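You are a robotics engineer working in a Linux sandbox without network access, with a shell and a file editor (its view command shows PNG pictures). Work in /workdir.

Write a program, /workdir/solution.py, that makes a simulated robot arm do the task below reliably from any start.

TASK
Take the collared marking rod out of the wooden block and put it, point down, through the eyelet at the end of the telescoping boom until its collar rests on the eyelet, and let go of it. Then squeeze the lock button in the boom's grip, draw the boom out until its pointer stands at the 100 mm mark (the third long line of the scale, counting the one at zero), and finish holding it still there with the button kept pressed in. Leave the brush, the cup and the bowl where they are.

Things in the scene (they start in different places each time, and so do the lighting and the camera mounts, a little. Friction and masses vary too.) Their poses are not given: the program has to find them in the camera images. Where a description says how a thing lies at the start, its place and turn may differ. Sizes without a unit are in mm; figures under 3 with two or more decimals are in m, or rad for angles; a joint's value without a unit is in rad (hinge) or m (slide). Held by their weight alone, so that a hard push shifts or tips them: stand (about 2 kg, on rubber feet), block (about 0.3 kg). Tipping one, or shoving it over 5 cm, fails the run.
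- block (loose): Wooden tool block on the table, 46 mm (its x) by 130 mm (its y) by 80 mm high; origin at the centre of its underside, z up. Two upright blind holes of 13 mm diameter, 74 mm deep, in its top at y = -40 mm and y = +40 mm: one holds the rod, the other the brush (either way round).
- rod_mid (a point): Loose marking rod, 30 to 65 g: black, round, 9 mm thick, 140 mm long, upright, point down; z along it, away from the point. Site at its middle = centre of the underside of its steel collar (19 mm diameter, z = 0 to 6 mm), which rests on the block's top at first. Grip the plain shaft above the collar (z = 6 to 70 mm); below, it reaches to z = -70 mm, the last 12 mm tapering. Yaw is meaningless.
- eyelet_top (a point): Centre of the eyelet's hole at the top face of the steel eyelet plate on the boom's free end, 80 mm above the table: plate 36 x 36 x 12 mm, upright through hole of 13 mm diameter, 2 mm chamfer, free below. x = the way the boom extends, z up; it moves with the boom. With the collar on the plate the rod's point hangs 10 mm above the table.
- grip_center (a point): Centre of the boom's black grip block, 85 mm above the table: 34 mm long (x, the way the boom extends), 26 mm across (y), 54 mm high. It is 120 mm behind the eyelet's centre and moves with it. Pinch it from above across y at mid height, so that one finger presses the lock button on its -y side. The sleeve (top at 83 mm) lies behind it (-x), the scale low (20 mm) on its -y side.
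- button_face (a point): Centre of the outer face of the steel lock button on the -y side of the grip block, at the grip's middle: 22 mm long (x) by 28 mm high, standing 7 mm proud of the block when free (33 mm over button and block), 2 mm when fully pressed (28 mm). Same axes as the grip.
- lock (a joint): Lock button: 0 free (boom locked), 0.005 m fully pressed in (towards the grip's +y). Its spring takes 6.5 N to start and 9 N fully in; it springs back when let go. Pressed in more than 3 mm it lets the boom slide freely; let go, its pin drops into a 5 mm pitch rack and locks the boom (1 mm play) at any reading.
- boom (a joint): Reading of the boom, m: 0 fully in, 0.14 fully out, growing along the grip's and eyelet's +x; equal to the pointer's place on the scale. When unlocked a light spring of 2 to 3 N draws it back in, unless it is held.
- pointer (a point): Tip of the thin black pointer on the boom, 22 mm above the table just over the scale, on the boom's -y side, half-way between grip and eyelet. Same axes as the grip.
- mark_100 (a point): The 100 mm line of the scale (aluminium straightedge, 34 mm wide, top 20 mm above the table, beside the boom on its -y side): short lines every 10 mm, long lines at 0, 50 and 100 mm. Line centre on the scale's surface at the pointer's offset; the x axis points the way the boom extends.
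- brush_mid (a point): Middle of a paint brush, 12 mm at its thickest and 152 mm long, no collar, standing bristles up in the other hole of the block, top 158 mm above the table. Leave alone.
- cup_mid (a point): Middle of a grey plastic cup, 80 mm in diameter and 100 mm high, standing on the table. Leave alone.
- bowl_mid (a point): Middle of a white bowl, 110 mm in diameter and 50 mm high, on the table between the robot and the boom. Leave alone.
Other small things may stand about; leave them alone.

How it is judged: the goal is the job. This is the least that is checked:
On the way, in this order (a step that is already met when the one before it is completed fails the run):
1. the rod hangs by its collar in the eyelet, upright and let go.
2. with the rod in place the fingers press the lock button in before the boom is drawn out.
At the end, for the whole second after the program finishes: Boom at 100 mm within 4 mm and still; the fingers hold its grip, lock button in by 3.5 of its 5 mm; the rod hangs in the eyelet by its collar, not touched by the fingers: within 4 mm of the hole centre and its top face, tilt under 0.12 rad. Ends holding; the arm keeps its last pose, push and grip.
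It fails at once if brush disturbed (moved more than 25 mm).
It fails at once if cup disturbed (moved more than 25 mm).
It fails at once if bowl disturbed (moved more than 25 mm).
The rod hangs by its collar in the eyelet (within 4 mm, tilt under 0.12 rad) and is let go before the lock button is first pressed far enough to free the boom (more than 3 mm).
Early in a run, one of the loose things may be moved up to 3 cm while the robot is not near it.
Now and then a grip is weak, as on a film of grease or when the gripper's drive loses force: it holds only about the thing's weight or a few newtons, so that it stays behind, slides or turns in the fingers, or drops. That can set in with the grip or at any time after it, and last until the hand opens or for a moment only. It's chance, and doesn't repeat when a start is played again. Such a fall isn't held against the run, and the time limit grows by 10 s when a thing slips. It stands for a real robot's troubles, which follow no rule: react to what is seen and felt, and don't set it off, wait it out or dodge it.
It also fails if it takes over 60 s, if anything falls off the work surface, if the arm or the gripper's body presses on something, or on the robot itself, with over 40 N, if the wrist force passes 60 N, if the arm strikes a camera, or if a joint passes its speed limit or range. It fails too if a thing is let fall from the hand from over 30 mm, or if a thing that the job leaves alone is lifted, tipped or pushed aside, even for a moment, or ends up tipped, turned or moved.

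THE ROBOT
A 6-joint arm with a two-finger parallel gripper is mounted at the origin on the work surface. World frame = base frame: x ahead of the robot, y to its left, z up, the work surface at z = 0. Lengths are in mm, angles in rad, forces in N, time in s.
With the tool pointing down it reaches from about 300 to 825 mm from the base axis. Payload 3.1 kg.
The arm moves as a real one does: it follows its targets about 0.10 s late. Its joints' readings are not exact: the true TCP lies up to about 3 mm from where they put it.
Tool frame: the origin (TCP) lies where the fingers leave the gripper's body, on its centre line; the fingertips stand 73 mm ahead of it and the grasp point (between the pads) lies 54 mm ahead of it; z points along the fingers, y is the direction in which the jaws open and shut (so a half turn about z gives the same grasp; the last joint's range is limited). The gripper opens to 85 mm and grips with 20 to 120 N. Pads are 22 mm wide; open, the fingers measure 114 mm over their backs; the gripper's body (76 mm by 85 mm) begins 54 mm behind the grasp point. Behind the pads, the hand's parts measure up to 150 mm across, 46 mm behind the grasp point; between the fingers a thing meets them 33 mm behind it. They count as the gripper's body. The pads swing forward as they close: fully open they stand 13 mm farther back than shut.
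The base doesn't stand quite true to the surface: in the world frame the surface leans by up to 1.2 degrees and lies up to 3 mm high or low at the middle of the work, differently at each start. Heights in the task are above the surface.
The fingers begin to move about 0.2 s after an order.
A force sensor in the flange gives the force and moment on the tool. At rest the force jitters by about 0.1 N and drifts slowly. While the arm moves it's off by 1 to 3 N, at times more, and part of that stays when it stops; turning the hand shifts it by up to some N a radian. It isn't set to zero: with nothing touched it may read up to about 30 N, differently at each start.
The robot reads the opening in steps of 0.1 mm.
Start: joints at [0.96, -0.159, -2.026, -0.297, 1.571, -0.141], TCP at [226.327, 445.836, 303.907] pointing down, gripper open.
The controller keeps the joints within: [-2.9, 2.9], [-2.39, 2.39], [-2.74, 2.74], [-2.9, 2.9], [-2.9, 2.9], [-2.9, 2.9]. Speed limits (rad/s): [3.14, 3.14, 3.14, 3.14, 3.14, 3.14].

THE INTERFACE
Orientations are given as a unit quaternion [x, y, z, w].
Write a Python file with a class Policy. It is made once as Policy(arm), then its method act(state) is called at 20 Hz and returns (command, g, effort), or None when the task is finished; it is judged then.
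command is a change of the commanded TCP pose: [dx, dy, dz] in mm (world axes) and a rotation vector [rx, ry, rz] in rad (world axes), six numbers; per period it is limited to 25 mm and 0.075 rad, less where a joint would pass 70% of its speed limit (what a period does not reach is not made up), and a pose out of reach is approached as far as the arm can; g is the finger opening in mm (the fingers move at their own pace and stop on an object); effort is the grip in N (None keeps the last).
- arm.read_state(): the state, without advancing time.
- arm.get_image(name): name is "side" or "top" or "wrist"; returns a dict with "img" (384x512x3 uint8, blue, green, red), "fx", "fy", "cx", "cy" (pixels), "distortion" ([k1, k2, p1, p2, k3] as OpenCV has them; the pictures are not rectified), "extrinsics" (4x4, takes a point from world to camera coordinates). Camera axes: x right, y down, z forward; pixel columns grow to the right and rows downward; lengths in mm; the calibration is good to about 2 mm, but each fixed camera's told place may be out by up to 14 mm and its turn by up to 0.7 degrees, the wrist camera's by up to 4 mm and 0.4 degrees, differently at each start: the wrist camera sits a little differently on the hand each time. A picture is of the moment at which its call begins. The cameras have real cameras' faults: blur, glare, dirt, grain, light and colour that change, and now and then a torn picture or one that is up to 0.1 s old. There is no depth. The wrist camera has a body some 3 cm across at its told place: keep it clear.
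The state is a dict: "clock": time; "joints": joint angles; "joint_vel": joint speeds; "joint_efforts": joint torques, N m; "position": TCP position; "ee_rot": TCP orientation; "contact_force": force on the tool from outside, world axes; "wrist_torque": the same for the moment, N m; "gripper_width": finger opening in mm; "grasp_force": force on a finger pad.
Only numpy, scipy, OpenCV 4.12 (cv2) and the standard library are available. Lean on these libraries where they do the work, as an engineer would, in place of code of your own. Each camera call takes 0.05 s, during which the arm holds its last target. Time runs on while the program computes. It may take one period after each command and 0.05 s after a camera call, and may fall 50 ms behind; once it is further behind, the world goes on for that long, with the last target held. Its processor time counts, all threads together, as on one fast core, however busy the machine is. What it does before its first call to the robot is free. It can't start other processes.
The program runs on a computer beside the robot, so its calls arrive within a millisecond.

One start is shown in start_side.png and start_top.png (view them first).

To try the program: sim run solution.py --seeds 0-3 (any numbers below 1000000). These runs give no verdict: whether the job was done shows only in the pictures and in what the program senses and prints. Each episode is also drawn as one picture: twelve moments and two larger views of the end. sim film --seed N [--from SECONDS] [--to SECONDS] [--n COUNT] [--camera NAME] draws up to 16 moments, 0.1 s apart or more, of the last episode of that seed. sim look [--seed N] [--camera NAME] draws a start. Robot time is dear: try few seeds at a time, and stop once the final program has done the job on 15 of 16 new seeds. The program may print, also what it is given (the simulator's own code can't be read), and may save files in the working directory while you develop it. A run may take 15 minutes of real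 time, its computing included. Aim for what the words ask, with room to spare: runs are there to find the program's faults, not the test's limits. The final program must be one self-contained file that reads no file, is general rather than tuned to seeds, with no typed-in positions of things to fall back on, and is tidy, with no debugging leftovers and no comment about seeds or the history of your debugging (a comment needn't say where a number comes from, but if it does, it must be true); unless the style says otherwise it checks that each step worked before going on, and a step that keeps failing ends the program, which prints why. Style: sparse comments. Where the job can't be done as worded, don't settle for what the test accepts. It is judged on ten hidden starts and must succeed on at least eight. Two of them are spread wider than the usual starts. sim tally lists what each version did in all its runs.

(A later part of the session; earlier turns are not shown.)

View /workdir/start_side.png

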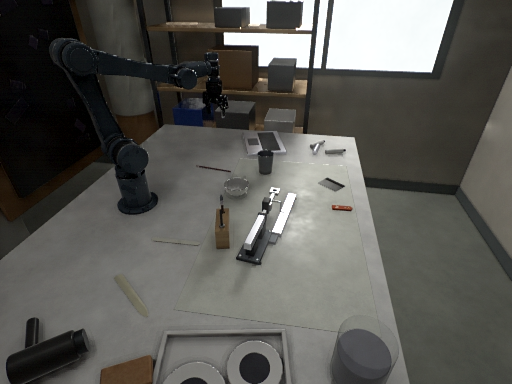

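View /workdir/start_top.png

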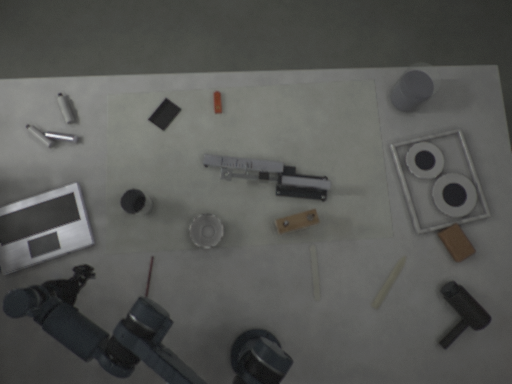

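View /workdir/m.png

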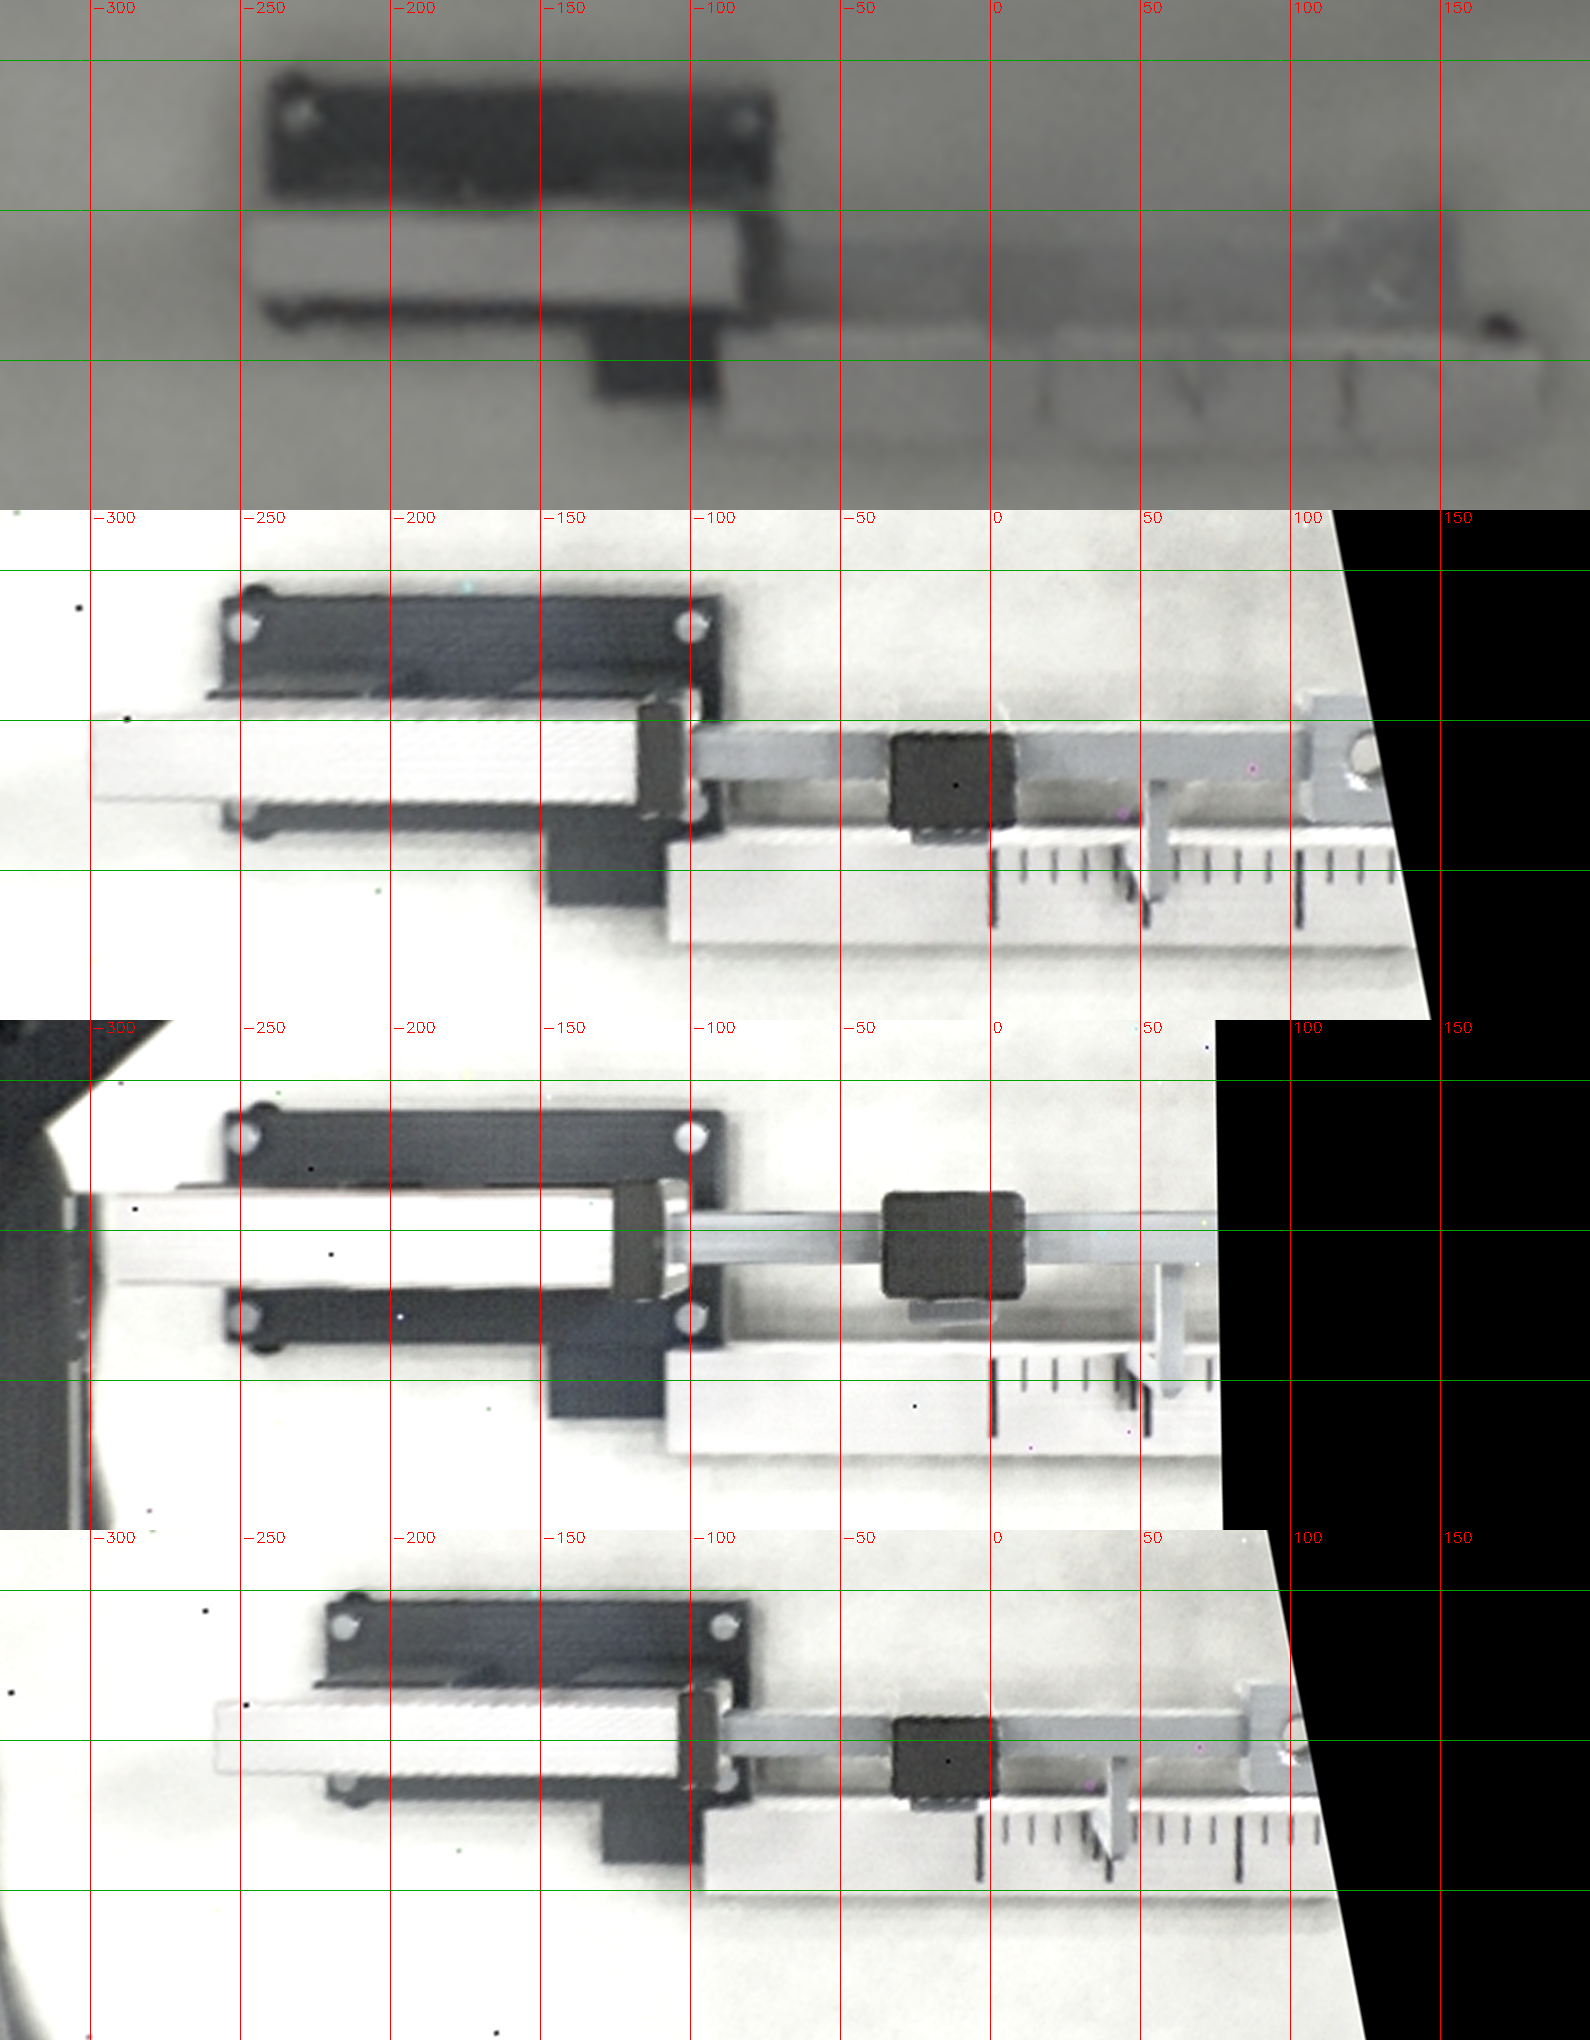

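```bash
cd /workdir; cat > per.py <<'E'
import cv2
import numpy as np
from scipy.ndimage import map_coordinates
from scipy.optimize import least_squares
from scipy.spatial.transform import Rotation

cv2.setNumThreads(1)
UP = np.array([0.0, 0.0, 1.0])


def frame(origin, yaw=0.0, pitch=0.0, roll=0.0):
    T = np.eye(4)
    T[:3, :3] = Rotation.from_euler("ZYX", [yaw, pitch, roll]).as_matrix()
    T[:3, 3] = origin
    return T


def apply(T, points):
    return np.asarray(points, float) @ T[:3, :3].T + T[:3, 3]


class View:
    """An undistorted picture with its camera."""

    def __init__(self, shots):
        shot = shots[-1]
        self.K = np.array([[shot["fx"], 0, shot["cx"]], [0, shot["fy"], shot["cy"]], [0, 0, 1]])
        self.E = np.array(shot["extrinsics"], float)
        img = np.median([s["img"] for s in shots], axis=0).astype(np.float32)
        maps = cv2.initUndistortRectifyMap(self.K, np.asarray(shot["distortion"], float), None, self.K,
                                           img.shape[1::-1], cv2.CV_32FC1)
        self.img = cv2.remap(img, *maps, cv2.INTER_LINEAR, borderMode=cv2.BORDER_REPLICATE)
        grey = self.img.mean(axis=2)
        self.light = np.log(grey + 25)
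        self.lines = cv2.morphologyEx(self.light, cv2.MORPH_BLACKHAT, np.ones((7, 7), np.uint8))
        warmth = (self.img[..., 2] - self.img[..., 0]) / (grey + 25)
        self.wood = np.clip(warmth - np.median(warmth), 0, 0.35) / 0.35

    @property
    def centre(self):
        return np.linalg.inv(self.E)[:3, 3]

    def project(self, points):
        p = apply(self.E, points) @ self.K.T
        return p[..., :2] / p[..., 2:]

    def sample(self, feature, pixels):
        return map_coordinates(getattr(self, feature), np.moveaxis(pixels[..., ::-1], -1, 0), order=1, cval=np.nan)

    def rectify(self, feature, T, z, half, step):
        """The plane at height z of frame T, on a square grid of 2 * half + 1 cells."""
        grid = np.array([[step, 0, -half * step], [0, step, -half * step], [0, 0, z], [0, 0, 1]])
        image = getattr(self, feature)
        return cv2.warpPerspective(image, self.K @ (self.E @ T)[:3] @ grid, (2 * half + 1,) * 2,
                                   flags=cv2.INTER_LINEAR | cv2.WARP_INVERSE_MAP, borderValue=float(np.median(image[::8, ::8])))


def kernel(plus, minus, step):
    """Mean over the boxes (x0, x1, y0, y1) of plus less the mean over what they leave of minus."""
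    half = np.ceil(np.abs(plus + minus).reshape(-1, 2, 2).max(axis=(0, 2)) / step).astype(int)
    x, y = np.meshgrid(*(np.arange(-h, h + 1) * step for h in half))
    a, b = (np.any([(x0 <= x) & (x <= x1) & (y0 <= y) & (y <= y1) for x0, x1, y0, y1 in boxes], axis=0)
            for boxes in (plus, minus))
    b &= ~a
    return (a / a.sum() - b / b.sum()).astype(np.float32)


def search(view, layers, centre, span, yaws, step):
    """Best (score, [x, y, z, yaw]) of a pattern of flat layers within span of centre."""
    kernels = [weight * kernel(plus, minus, step) for _, _, weight, plus, minus in layers]
    n = int(span / step)
    half = n + max(max(k.shape) for k in kernels) // 2
    outside = np.hypot(*np.mgrid[-n:n + 1, -n:n + 1]) > n
    best = (-np.inf, None)
    for yaw in yaws:
        T = frame(centre, yaw)
        score = 0
        for (feature, z, *_), k in zip(layers, kernels):
            r, c = half - n - np.array(k.shape) // 2
            plane = view.rectify(feature, T, z, half, step)
            score = score + cv2.matchTemplate(plane[r:2 * half + 1 - r, c:2 * half + 1 - c], k, cv2.TM_CCORR)
        score[outside] = -1
        _, top, _, at = cv2.minMaxLoc(score)
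        if top > best[0]:
            best = (top, np.r_[apply(T, [(at[0] - n) * step, (at[1] - n) * step, 0]), yaw])
    return best


BLOCK_PATTERN = [("wood", 60, 1, [(-62, 62, -22, 22)], [(-90, 90, -50, 50)])]
STAND_PATTERN = [
    ("light", 15, -1, [(-253, -88, -39, 39), (-146, -107, -61, -39)], [(-275, -60, -80, 60)]),
    ("light", 83, 0.4, [(-245, -110, -10, 10)], [(-245, -110, -26, 26)]),
]
E
for s in $(seq 12 35); do sim look --seed $s --camera top >/dev/null; done
cat > t0.py <<'E'
from per import *
import pickle,time
L=pickle.load(open('d/ex1.pkl','rb'))
out=[]
for i in list(range(10,46)):
    s=dict(L[0]);s['img']=cv2.imread(f'pics/look_{i}.png');v=View([s]);t=time.time()
    sb,b=search(v,BLOCK_PATTERN,[500,0,0],400,np.radians(np.arange(0,180,10)),5)
    ss,st=search(v,STAND_PATTERN,[550,0,0],350,np.radians(np.arange(0,360,5)),5)
    print(i,round(sb,2),np.r_[b[:2],np.degrees(b[3])].round(),round(ss,2),np.r_[st[:2],np.degrees(st[3])].round(),round(time.time()-t,2))
    im=s['img'].copy()
    for p,q in ((b,[(-65,-23,80),(65,-23,80),(65,23,80),(-65,23,80)]),(st,[(-253,-39,15),(-253,39,15),(-88,39,15),(-88,-39,15),(160,-40,20),(160,-74,20),(-107,-74,20),(-107,-39,20)])):
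        cv2.polylines(im,[v.project(apply(frame(p[:3],p[3]),q)).round().astype(np.int32)],True,(0,255,0))
    out.append(im[90:290,120:400])
cv2.imwrite('m.png',np.vstack([np.hstack(out[i:i+6]) for i in range(0,36,6)]))
E
python3 t0.py
```

View /workdir/m.png

```text
10 0.68 [ 415. -115.   90.] 0.49 [588.  70.  80.] 0.25
11 0.67 [ 438. -151.   80.] 0.52 [601.   6.  85.] 0.25
12 0.74 [488. -39.  80.] 0.64 [636.  68.  85.] 0.26
13 0.75 [ 484. -205.   80.] 0.64 [665. -95.  90.] 0.25
14 0.75 [ 409. -222.   70.] 0.65 [ 625. -102.   70.] 0.26
15 0.62 [440. -70.  90.] 0.66 [612.   4.  80.] 0.25
16 0.53 [ 382. -223.   70.] 0.58 [564. -66.  85.] 0.24
17 0.74 [ 425. -115.   90.] 0.65 [629. -16.  75.] 0.25
18 0.61 [ 439. -116.   80.] 0.6 [595.  59. 100.] 0.25
19 0.72 [439. -38. 110.] 0.72 [628.  44. 100.] 0.25
20 0.68 [ 367. -252.  100.] 0.6 [ 570. -115.   80.] 0.25
21 0.64 [ 401. -198.   70.] 0.48 [ 570. -119.   75.] 0.25
22 0.6 [ 487. -277.   80.] 0.67 [661. -91.  80.] 0.25
23 0.6 [443. -54.  70.] 0.56 [651.  61.  85.] 0.25
24 0.66 [470. -56.  80.] 0.7 [637.  73.  85.] 0.25
25 0.62 [ 532. -145.   70.] 0.64 [685. -48.  95.] 0.26
26 0.63 [ 430. -118.   70.] 0.67 [640. -17.  70.] 0.25
27 0.64 [ 445. -235.   90.] 0.64 [ 654. -130.   85.] 0.24
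28 0.61 [ 491. -149.  100.] 0.74 [659.   2.  75.] 0.24
29 0.6 [ 490. -245.   90.] 0.59 [663. -80.  85.] 0.24
30 0.65 [ 474. -178.   80.] 0.56 [623. -18.  80.] 0.25
31 0.61 [ 321. -267.  110.] 0.68 [491. -95.  85.] 0.25
32 0.46 [450. -90. 100.] 0.52 [619. -44.  95.] 0.24
33 0.63 [ 429. -201.   80.] 0.62 [ 621. -102.   75.] 0.25
34 0.6 [ 454. -175.   80.] 0.67 [633. -50.  80.] 0.24
35 0.57 [473. -76. 100.] 0.58 [602.  80. 100.] 0.25
36 0.69 [ 483. -154.   80.] 0.63 [636. -56. 100.] 0.24
37 0.73 [ 405. -222.   80.] 0.6 [ 578. -143.   85.] 0.25
38 0.43 [ 424. -201.  100.] 0.38 [636. -28.  75.] 0.25
39 0.55 [470. -15.  90.] 0.54 [637.  93.  95.] 0.25
40 0.62 [ 452. -215.   80.] 0.61 [647. -17.  95.] 0.25
41 0.67 [ 420. -295.   90.] 0.62 [ 585. -141.  100.] 0.25
42 0.54 [ 432. -190.  100.] 0.51 [586. -67.  95.] 0.26
43 0.62 [ 400. -215.   90.] 0.62 [568. -77.  85.] 0.26
44 0.64 [ 464. -255.  100.] 0.56 [644. -68.  85.] 0.25
45 0.46 [ 469. -285.  100.] 0.57 [ 653. -112.  105.] 0.25
```

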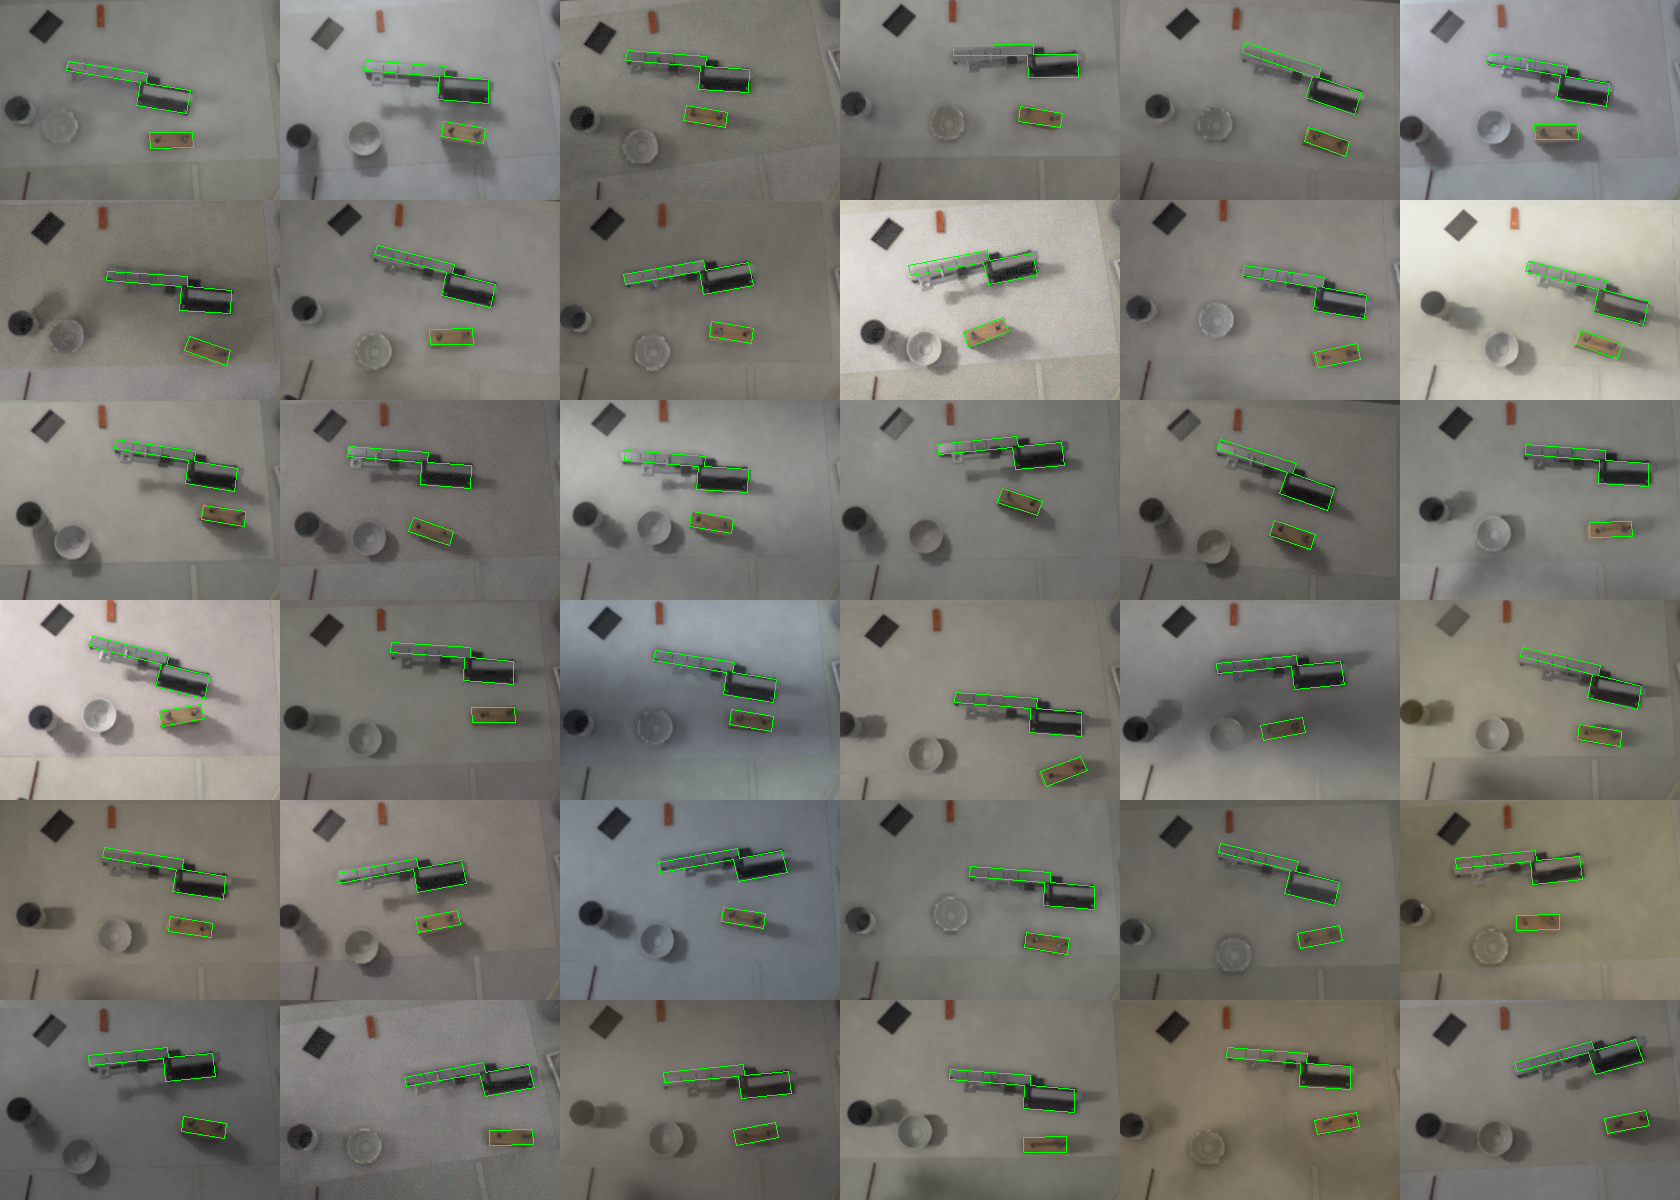

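```bash
cd /workdir; cat > ex2.py <<'E'
exec(open('/workdir/per.py').read())
import pickle,os
R=Rotation
np.set_printoptions(precision=2,suppress=True)
def down(yaw,pitch=0): return R.from_euler('ZY',[yaw,-pitch])*R.from_euler('x',np.pi)
CAM=np.array([67.7,-12.5,-70])
class Policy:
    def __init__(s,arm):
        s.arm=arm; s.g=None; s.log=[]
    def act(s,st):
        s.st=st
        if s.g is None:
            s.p=st['position'].copy(); s.r=R.from_quat(st['ee_rot']); s.g=s.run()
        return next(s.g,None)
    def move(s,p,r,v=300):
        p=np.array(p,float); p0,r0=s.p.copy(),s.r; rv=(r*r0.inv()).as_rotvec()
        n=int(max(np.linalg.norm(p-p0)/v,np.linalg.norm(rv)/0.9,0.3)*1.5*20)+1
        for i in range(1,n+1):
            u=i/n;u=u*u*(3-2*u)
            q=p0+(p-p0)*u; rr=R.from_rotvec(rv*u)*r0
            c=np.r_[q-s.p,(rr*s.r.inv()).as_rotvec()]; s.p,s.r=q,rr
            yield c,85,40
        for i in range(8):
            yield np.zeros(6),85,40
        s.p=s.st['position'].copy(); s.r=R.from_quat(s.st['ee_rot'])
    def snap(s,n,tag):
        ims=[s.arm.get_image(n) for i in range(3)]; s.log.append((tag,ims,s.arm.read_state())); return View(ims)
    def run(s):
        v=s.snap('top','top')
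        sb,b=search(v,BLOCK_PATTERN,[500,0,0],400,np.radians(np.arange(0,180,10)),5)
        ss,st=search(v,STAND_PATTERN,[550,0,0],350,np.radians(np.arange(0,360,5)),5)
        S=frame(st[:3],st[3])
        r=down(st[3],.26); yield from s.move(apply(S,[30,-15,320])-r.apply(CAM),r); s.snap('wrist','stand')
        r=down(st[3]); yield from s.move(apply(S,[130,0,270])-r.apply(CAM),r); s.snap('wrist','eye')
        r=down(b[3]); yield from s.move(np.r_[b[:2],320]-r.apply(CAM),r); s.snap('wrist','block')
        yield from s.move(np.r_[b[:2],250],r); s.snap('wrist','b0')
        yield from s.move(np.r_[b[:2],250],down(b[3]-1.57))
        yield from s.move(np.r_[b[:2],250],down(b[3]-3.14)); s.snap('wrist','b1')
        pickle.dump((b,st,s.log),open('d/ex2_%d_%d.pkl'%(st[0],st[1]),'wb'))
E
sed -e '1r per.py' -e '1d' ex2.py > ex2f.py; sim run ex2f.py --seeds 1-6; cat > t1.py <<'E'
from per import *
import pickle,glob
out=[]
for f in sorted(glob.glob('d/ex2_*')):
    b,st,L=pickle.load(open(f,'rb'))
    out.append(np.hstack([View(l[1]).img.astype(np.uint8) for l in L[1:4]]))
cv2.imwrite('m.png',np.vstack(out))
E
python3 t1.py
```

View /workdir/m.png

```text
seed 1: ran (15.87 s, 0.28 s of it while the program computed)
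  peaks (forces smoothed over 0.04 s; joint_speed as a share of its limit): {'wrist_N': 3.77, 'joint_speed': 0.28}
seed 2: ran (15.69 s, 0.24 s of it while the program computed)
  peaks (forces smoothed over 0.04 s; joint_speed as a share of its limit): {'wrist_N': 3.63, 'joint_speed': 0.28}
seed 3: ran (16.52 s, 0.57 s of it while the program computed)
  peaks (forces smoothed over 0.04 s; joint_speed as a share of its limit): {'wrist_N': 3.68, 'joint_speed': 0.28}
seed 4: ran (16.56 s, 0.36 s of it while the program computed)
  peaks (forces smoothed over 0.04 s; joint_speed as a share of its limit): {'wrist_N': 3.77, 'joint_speed': 0.28}
seed 5: ran (15.62 s, 0.22 s of it while the program computed)
  peaks (forces smoothed over 0.04 s; joint_speed as a share of its limit): {'wrist_N': 3.78, 'joint_speed': 0.28}
seed 6: ran (16.29 s, 0.24 s of it while the program computed)
  peaks (forces smoothed over 0.04 s; joint_speed as a share of its limit): {'wrist_N': 3.56, 'joint_speed': 0.28}
seed 1 drawn, picture: /workdir/pics/film_8_1.png
seed 2 drawn, picture: /workdir/pics/film_8_2.png
seed 3 drawn, picture: /workdir/pics/film_8_3.png
seed 4 drawn, picture: /workdir/pics/film_8_4.png
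seed 5 drawn, picture: /workdir/pics/film_8_5.png
seed 6 drawn, picture: /workdir/pics/film_8_6.png
6 run
```

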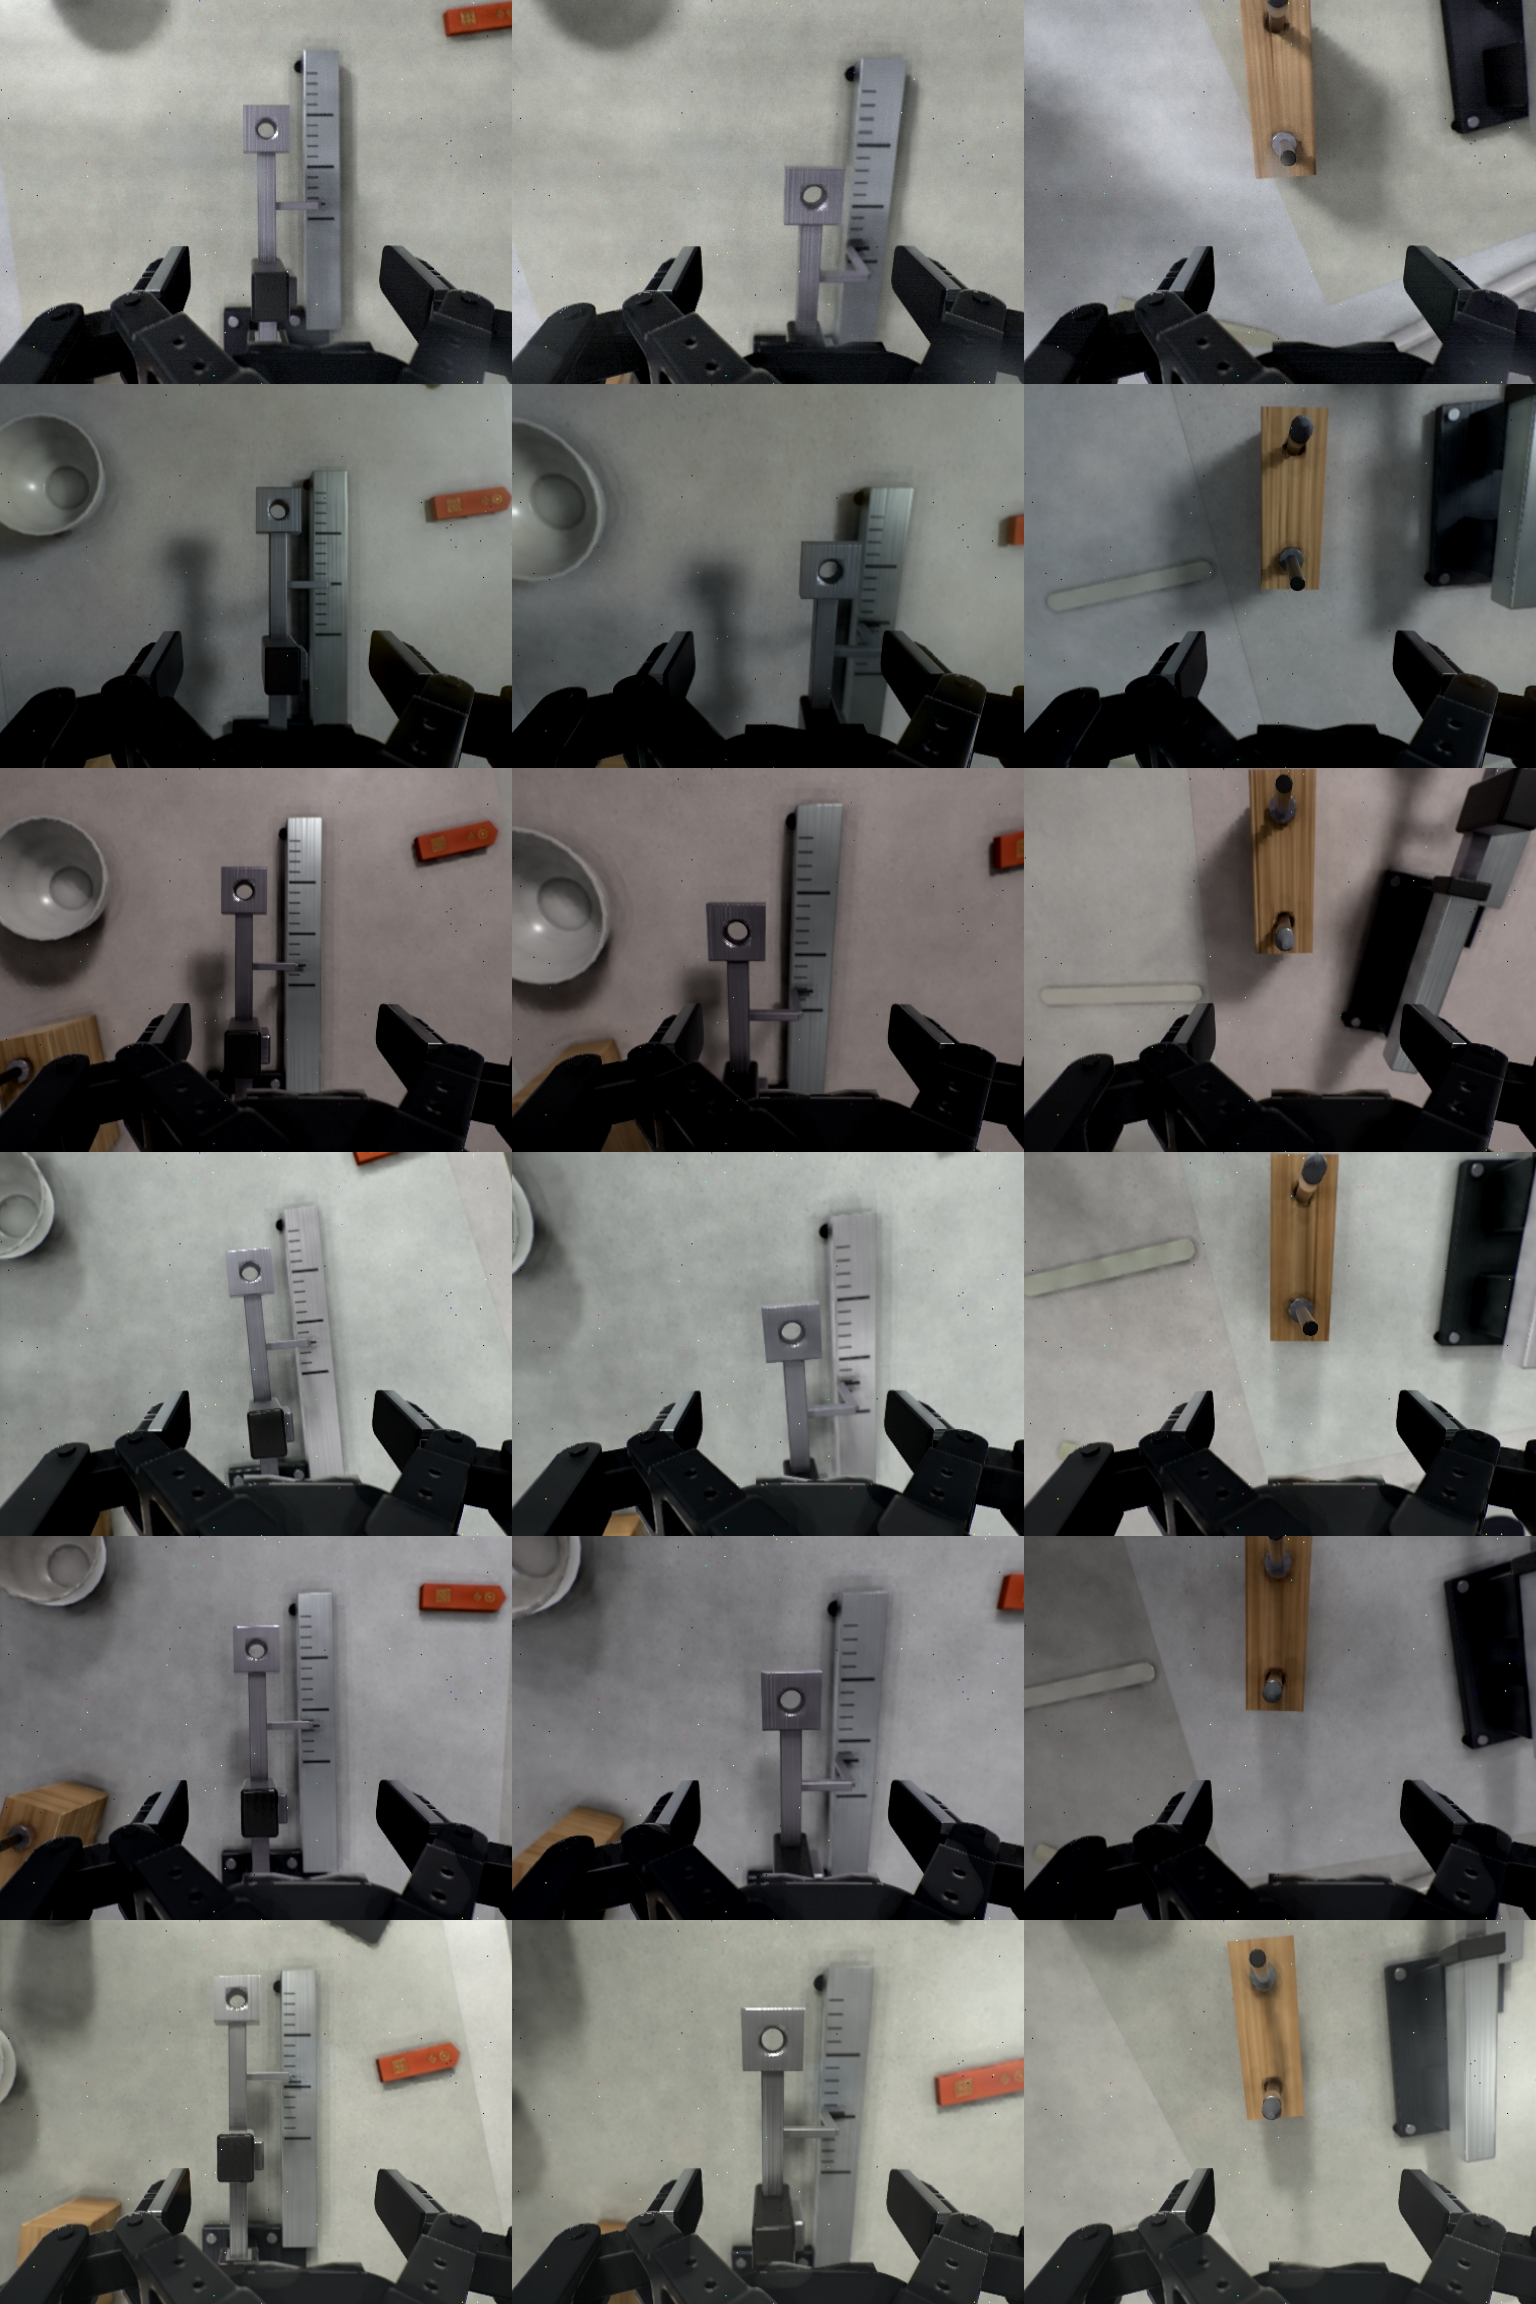

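```bash
cd /workdir; python3 - <<'E'
s=open('per.py').read()
s=s.replace("from scipy.ndimage import map_coordinates","from scipy.ndimage import gaussian_filter1d, map_coordinates")
s=s.replace("""        grey = self.img.mean(axis=2)
        self.light = np.log(grey + 25)
""","""        grey = self.img.mean(axis=2)
        self.grey = grey / (np.median(grey) + 25)
        self.light = np.log(grey + 25)
""")
s+='''

# An outline is an array of rows [point, tangent, sign]. Seen from above it runs anticlockwise;
# sign is +1 where the outside is the brighter side, -1 where it is the darker and 0 where it may be either.
def line(a, b, sign, spacing=3.0):
    a, b = np.array(a, float), np.array(b, float)
    length = np.linalg.norm(b - a)
    n = max(1, round(length / spacing))
    points = a + np.outer((np.arange(n) + 0.5) / n, b - a)
    return np.c_[points, np.tile(np.r_[(b - a) / length, sign], (n, 1))]


def box(x0, x1, y0, y1, z, sign, spacing=3.0):
    c = [(x0, y0, z), (x1, y0, z), (x1, y1, z), (x0, y1, z)]
    return np.vstack([line(c[i], c[(i + 1) % 4], sign, spacing) for i in range(4)])


def circle(radius, z, sign, n=24):
    a = np.arange(n) * 2 * np.pi / n
    return np.c_[radius * np.cos(a), radius * np.sin(a), np.full(n, z), -np.sin(a), np.cos(a), np.zeros(n), np.full(n, sign)]


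def place(T, outline):
    return np.c_[apply(T, outline[:, :3]), outline[:, 3:6] @ T[:3, :3].T, outline[:, 6]]


def edge_profiles(view, feature, outline, offsets):
    """Pixels and normals of an outline, and the edge strength at the offsets along the normals."""
    at = view.project(outline[:, :3])
    along = view.project(outline[:, :3] + outline[:, 3:6]) - at
    along /= np.linalg.norm(along, axis=1, keepdims=True)
    normal = np.c_[-along[:, 1], along[:, 0]]
    pixels = at[:, None] + offsets[:, None] * normal[:, None]
    profile = np.mean([view.sample(feature, pixels + k * along[:, None]) for k in (-1, 0, 1)], axis=0)
    slope = np.nan_to_num(gaussian_filter1d(profile, 1.2, order=1, mode="nearest")) / (offsets[1] - offsets[0])
    sign = outline[:, 6:]
    return at, normal, np.where(sign == 0, np.abs(slope), slope * sign)


def fit(view, feature, model, start, sigma, reaches=(4, 2.5, 1.5), floor=0.012):
    """Fits the outline model(p) to the picture's edges. Returns p and which points lie on an edge."""
    p = start = np.array(start, float)
    sigma = np.array(sigma, float)
    for reach in reaches:
        offsets = np.arange(-reach - 1, reach + 1.1, 0.5)
        at, normal, strength = edge_profiles(view, feature, model(p), offsets)
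        a, b, c = strength[:, :-2], strength[:, 1:-1], strength[:, 2:]
        merit = b * ((b > a) & (b >= c) & (b > floor)) * np.exp(-0.5 * (offsets[1:-1] / reach) ** 2)
        rows, best = np.arange(len(at)), merit.argmax(axis=1)
        found = merit[rows, best] > 0
        a, b, c = a[rows, best], b[rows, best], c[rows, best]
        shift = offsets[1:-1][best] + 0.25 * (a - c) / np.minimum(a - 2 * b + c, -1e-9)
        target = at + np.where(found, shift, 0)[:, None] * normal
        weight = found * np.sqrt(np.clip(b / (4 * floor), 0, 1))

        def miss(q):
            return ((view.project(model(q)[:, :3]) - target) * normal).sum(axis=1)

        def cost(q):
            r = miss(q) / (0.35 * reach)
            return np.r_[weight * np.sign(r) * np.sqrt(np.log1p(r * r)), (q - start) / sigma]

        p = p + sigma * least_squares(lambda d: cost(p + d * sigma), np.zeros(len(p)), xtol=1e-3, ftol=1e-3, max_nfev=12).x
    return p, found & (np.abs(miss(p)) < 1.0)


def draw(view, outline, ok=None, k=3):
    im = cv2.resize(np.clip(view.img*min(2,140/np.median(view.img)),0,255).astype(np.uint8), None, fx=k, fy=k, interpolation=cv2.INTER_CUBIC)
    for i, u in enumerate(view.project(outline[:, :3])):
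        cv2.circle(im, tuple(np.round((u + .5) * k - .5).astype(int)), 1, (0, 255, 0) if ok is None or ok[i] else (0, 0, 255), -1)
    return im
'''
open('per.py','w').write(s)
E
cat > t2.py <<'E'
from per import *
import pickle,glob,time
np.set_printoptions(precision=2,suppress=True,linewidth=150)
TICKS=[(x-1,x+1,-67 if x%50==0 else -53,-42) for x in range(0,141,10)]
SCALE_PATTERN=[("lines",20,1,TICKS,[(-25,155,-72,-42)])]
def stand(p,g=(-42,-53,-67,0,0,0)):
    T=frame(p[:3],*p[3:6]);r=p[6]
    t=[]
    for x in range(0,141,10):
        w,y0,n=(1,g[2],6) if x%50==0 else (.6,g[1],3)
        t+=[line((x+w,y0+1,20),(x+w,g[0]-1,20),1,(g[0]-y0-2)/n),line((x-w,g[0]-1,20),(x-w,y0+1,20),1,(g[0]-y0-2)/n),line((x-w,y0,20),(x+w,y0,20),1),line((x+w,g[0],20),(x-w,g[0],20),1)]
    e=np.vstack([box(-18,18,-18,18,80,0,3),circle(6.5,78,0)])
    gr=box(-17,17,-13,13,112+g[5],0,3)
    return place(T,np.vstack(t+[place(frame([r+60,0,0]),e),place(frame([r-60+g[3],g[4],0]),gr)]))
out=[]
for f in sorted(glob.glob('d/ex2_*')):
    b,st,L=pickle.load(open(f,'rb'))
    v=View(L[1][1]);t=time.time()
    sc,c=max((search(v,SCALE_PATTERN,np.r_[st[:2],z],50,st[3]+np.radians(np.arange(-12,13,2)),1) for z in (-6,6)),key=lambda a:a[0])
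    p=np.r_[c,0,0,0]
    nt=len(stand(p))-72-40
    p[:6],ok=fit(v,'grey',lambda q:stand(np.r_[q,0])[:nt],p[:6],[5,5,8,.05,.01,.01],(2.5,2,1.5))
    rs=np.arange(0,140.);scs=[]
    for r in rs:
        s=edge_profiles(v,'light',stand(np.r_[p[:6],r])[nt:],np.arange(-2,2.1,.5))[2][:,2:-2].max(1)
        scs.append(np.minimum(s,.08).mean())
    p[6]=rs[np.argmax(scs)]
    print(f,round(sc,3),p,ok.mean(),max(scs),np.max(np.array(scs)[abs(rs-p[6])>6]),time.time()-t)
    row=[]
    for l in L[1:3]:
        v=View(l[1])
        q,ok=fit(v,'grey',stand,p,[5,5,8,.05,.01,.01,3],(3,2,1.5))
        print('   ',q[:3],np.degrees(q[3:6]),q[6],ok.mean(),apply(frame(q[:3],*q[3:6]),[q[6]+60,0,80]))
        row.append(draw(v,stand(q),ok)[100:1100,600:1100])
    out.append(np.hstack(row))
cv2.imwrite('m.png',np.vstack([np.hstack(out[:2]),np.hstack(out[4:])]))
E
python3 t2.py
```

View /workdir/m.png

```text
d/ex2_568_-71.pkl 0.315 [598.18 -67.62   5.33   1.49  -0.    -0.    15.  ] 0.9565217391304348 0.06829865256224625 0.04619567219359201 1.529714584350586
    [598.38 -67.29   3.  ] [85.19 -1.02  0.58] 15.963071237364273 0.844 [605.45   6.91  84.34]
    [597.42 -66.95   5.78] [84.87 -0.2   0.76] 14.348997115576282 0.636 [605.11   6.73  86.03]
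d/ex2_582_27.pkl 0.241 [618.36   0.48  -1.03   1.47   0.    -0.    51.  ] 0.9347826086956522 0.07854626144548613 0.048060181465157906 1.109281063079834
    [618.84   0.43  -3.18] [84.52 -1.05  0.37] 51.320844742726436 0.84 [629.84 109.71  78.85]
    [617.01   1.27   2.14] [84.54 -1.25  0.54] 52.41358296306395 0.524 [628.28 111.34  84.56]
d/ex2_596_2.pkl 0.313 [607.59  11.27   1.88   1.39  -0.     0.    19.  ] 0.9565217391304348 0.07535025245061011 0.04914228325838589 1.1606066226959229
    [608.19  11.55  -1.72] [79.73 -1.32 -0.24] 20.148111418888977 0.84 [621.81  88.64  80.11]
    [608.66  11.34   6.14] [80.8  -0.14 -0.54] 17.258112597867218 0.132 [620.23  87.53  86.33]
d/ex2_622_-76.pkl 0.289 [645.83 -81.65  -0.26   1.4    0.    -0.    29.  ] 0.9420289855072463 0.06759515083245267 0.04261653113299481 1.1176483631134033
    [646.95 -81.42  -5.55] [80.49 -0.96 -0.21] 30.143405666164032 0.824 [661.33   6.2   75.95]
    [645.39 -83.36  -1.6 ] [80.2   0.36  0.36] 28.989957003551762 0.604 [661.11   4.74  77.84]
d/ex2_636_-72.pkl 0.333 [655.15 -67.23   4.81   1.68   0.    -0.    32.  ] 0.9782608695652174 0.06321626985029849 0.040059520983819055 1.121800422668457
    [655.69 -67.32   3.94] [96.58 -0.4  -0.85] 32.65557037700663 0.836 [643.97  24.03  84.58]
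    [655.71 -66.86   2.77] [96.37  0.14 -1.19] 32.916522988279 0.708 [643.72  25.5   82.52]
d/ex2_646_59.pkl 0.253 [653.    68.02   3.16   1.4    0.     0.    54.  ] 0.9710144927536232 0.06251444517734593 0.03458287935412955 1.0800392627716064
    [653.7   68.2   -0.61] [80.22 -1.14 -0.47] 55.31204241208166 0.788 [672.36 180.36  81.65]
    [653.25  67.73  -0.04] [80.27 -0.96 -0.56] 54.65382306398405 0.808 [671.62 179.53  81.86]
```

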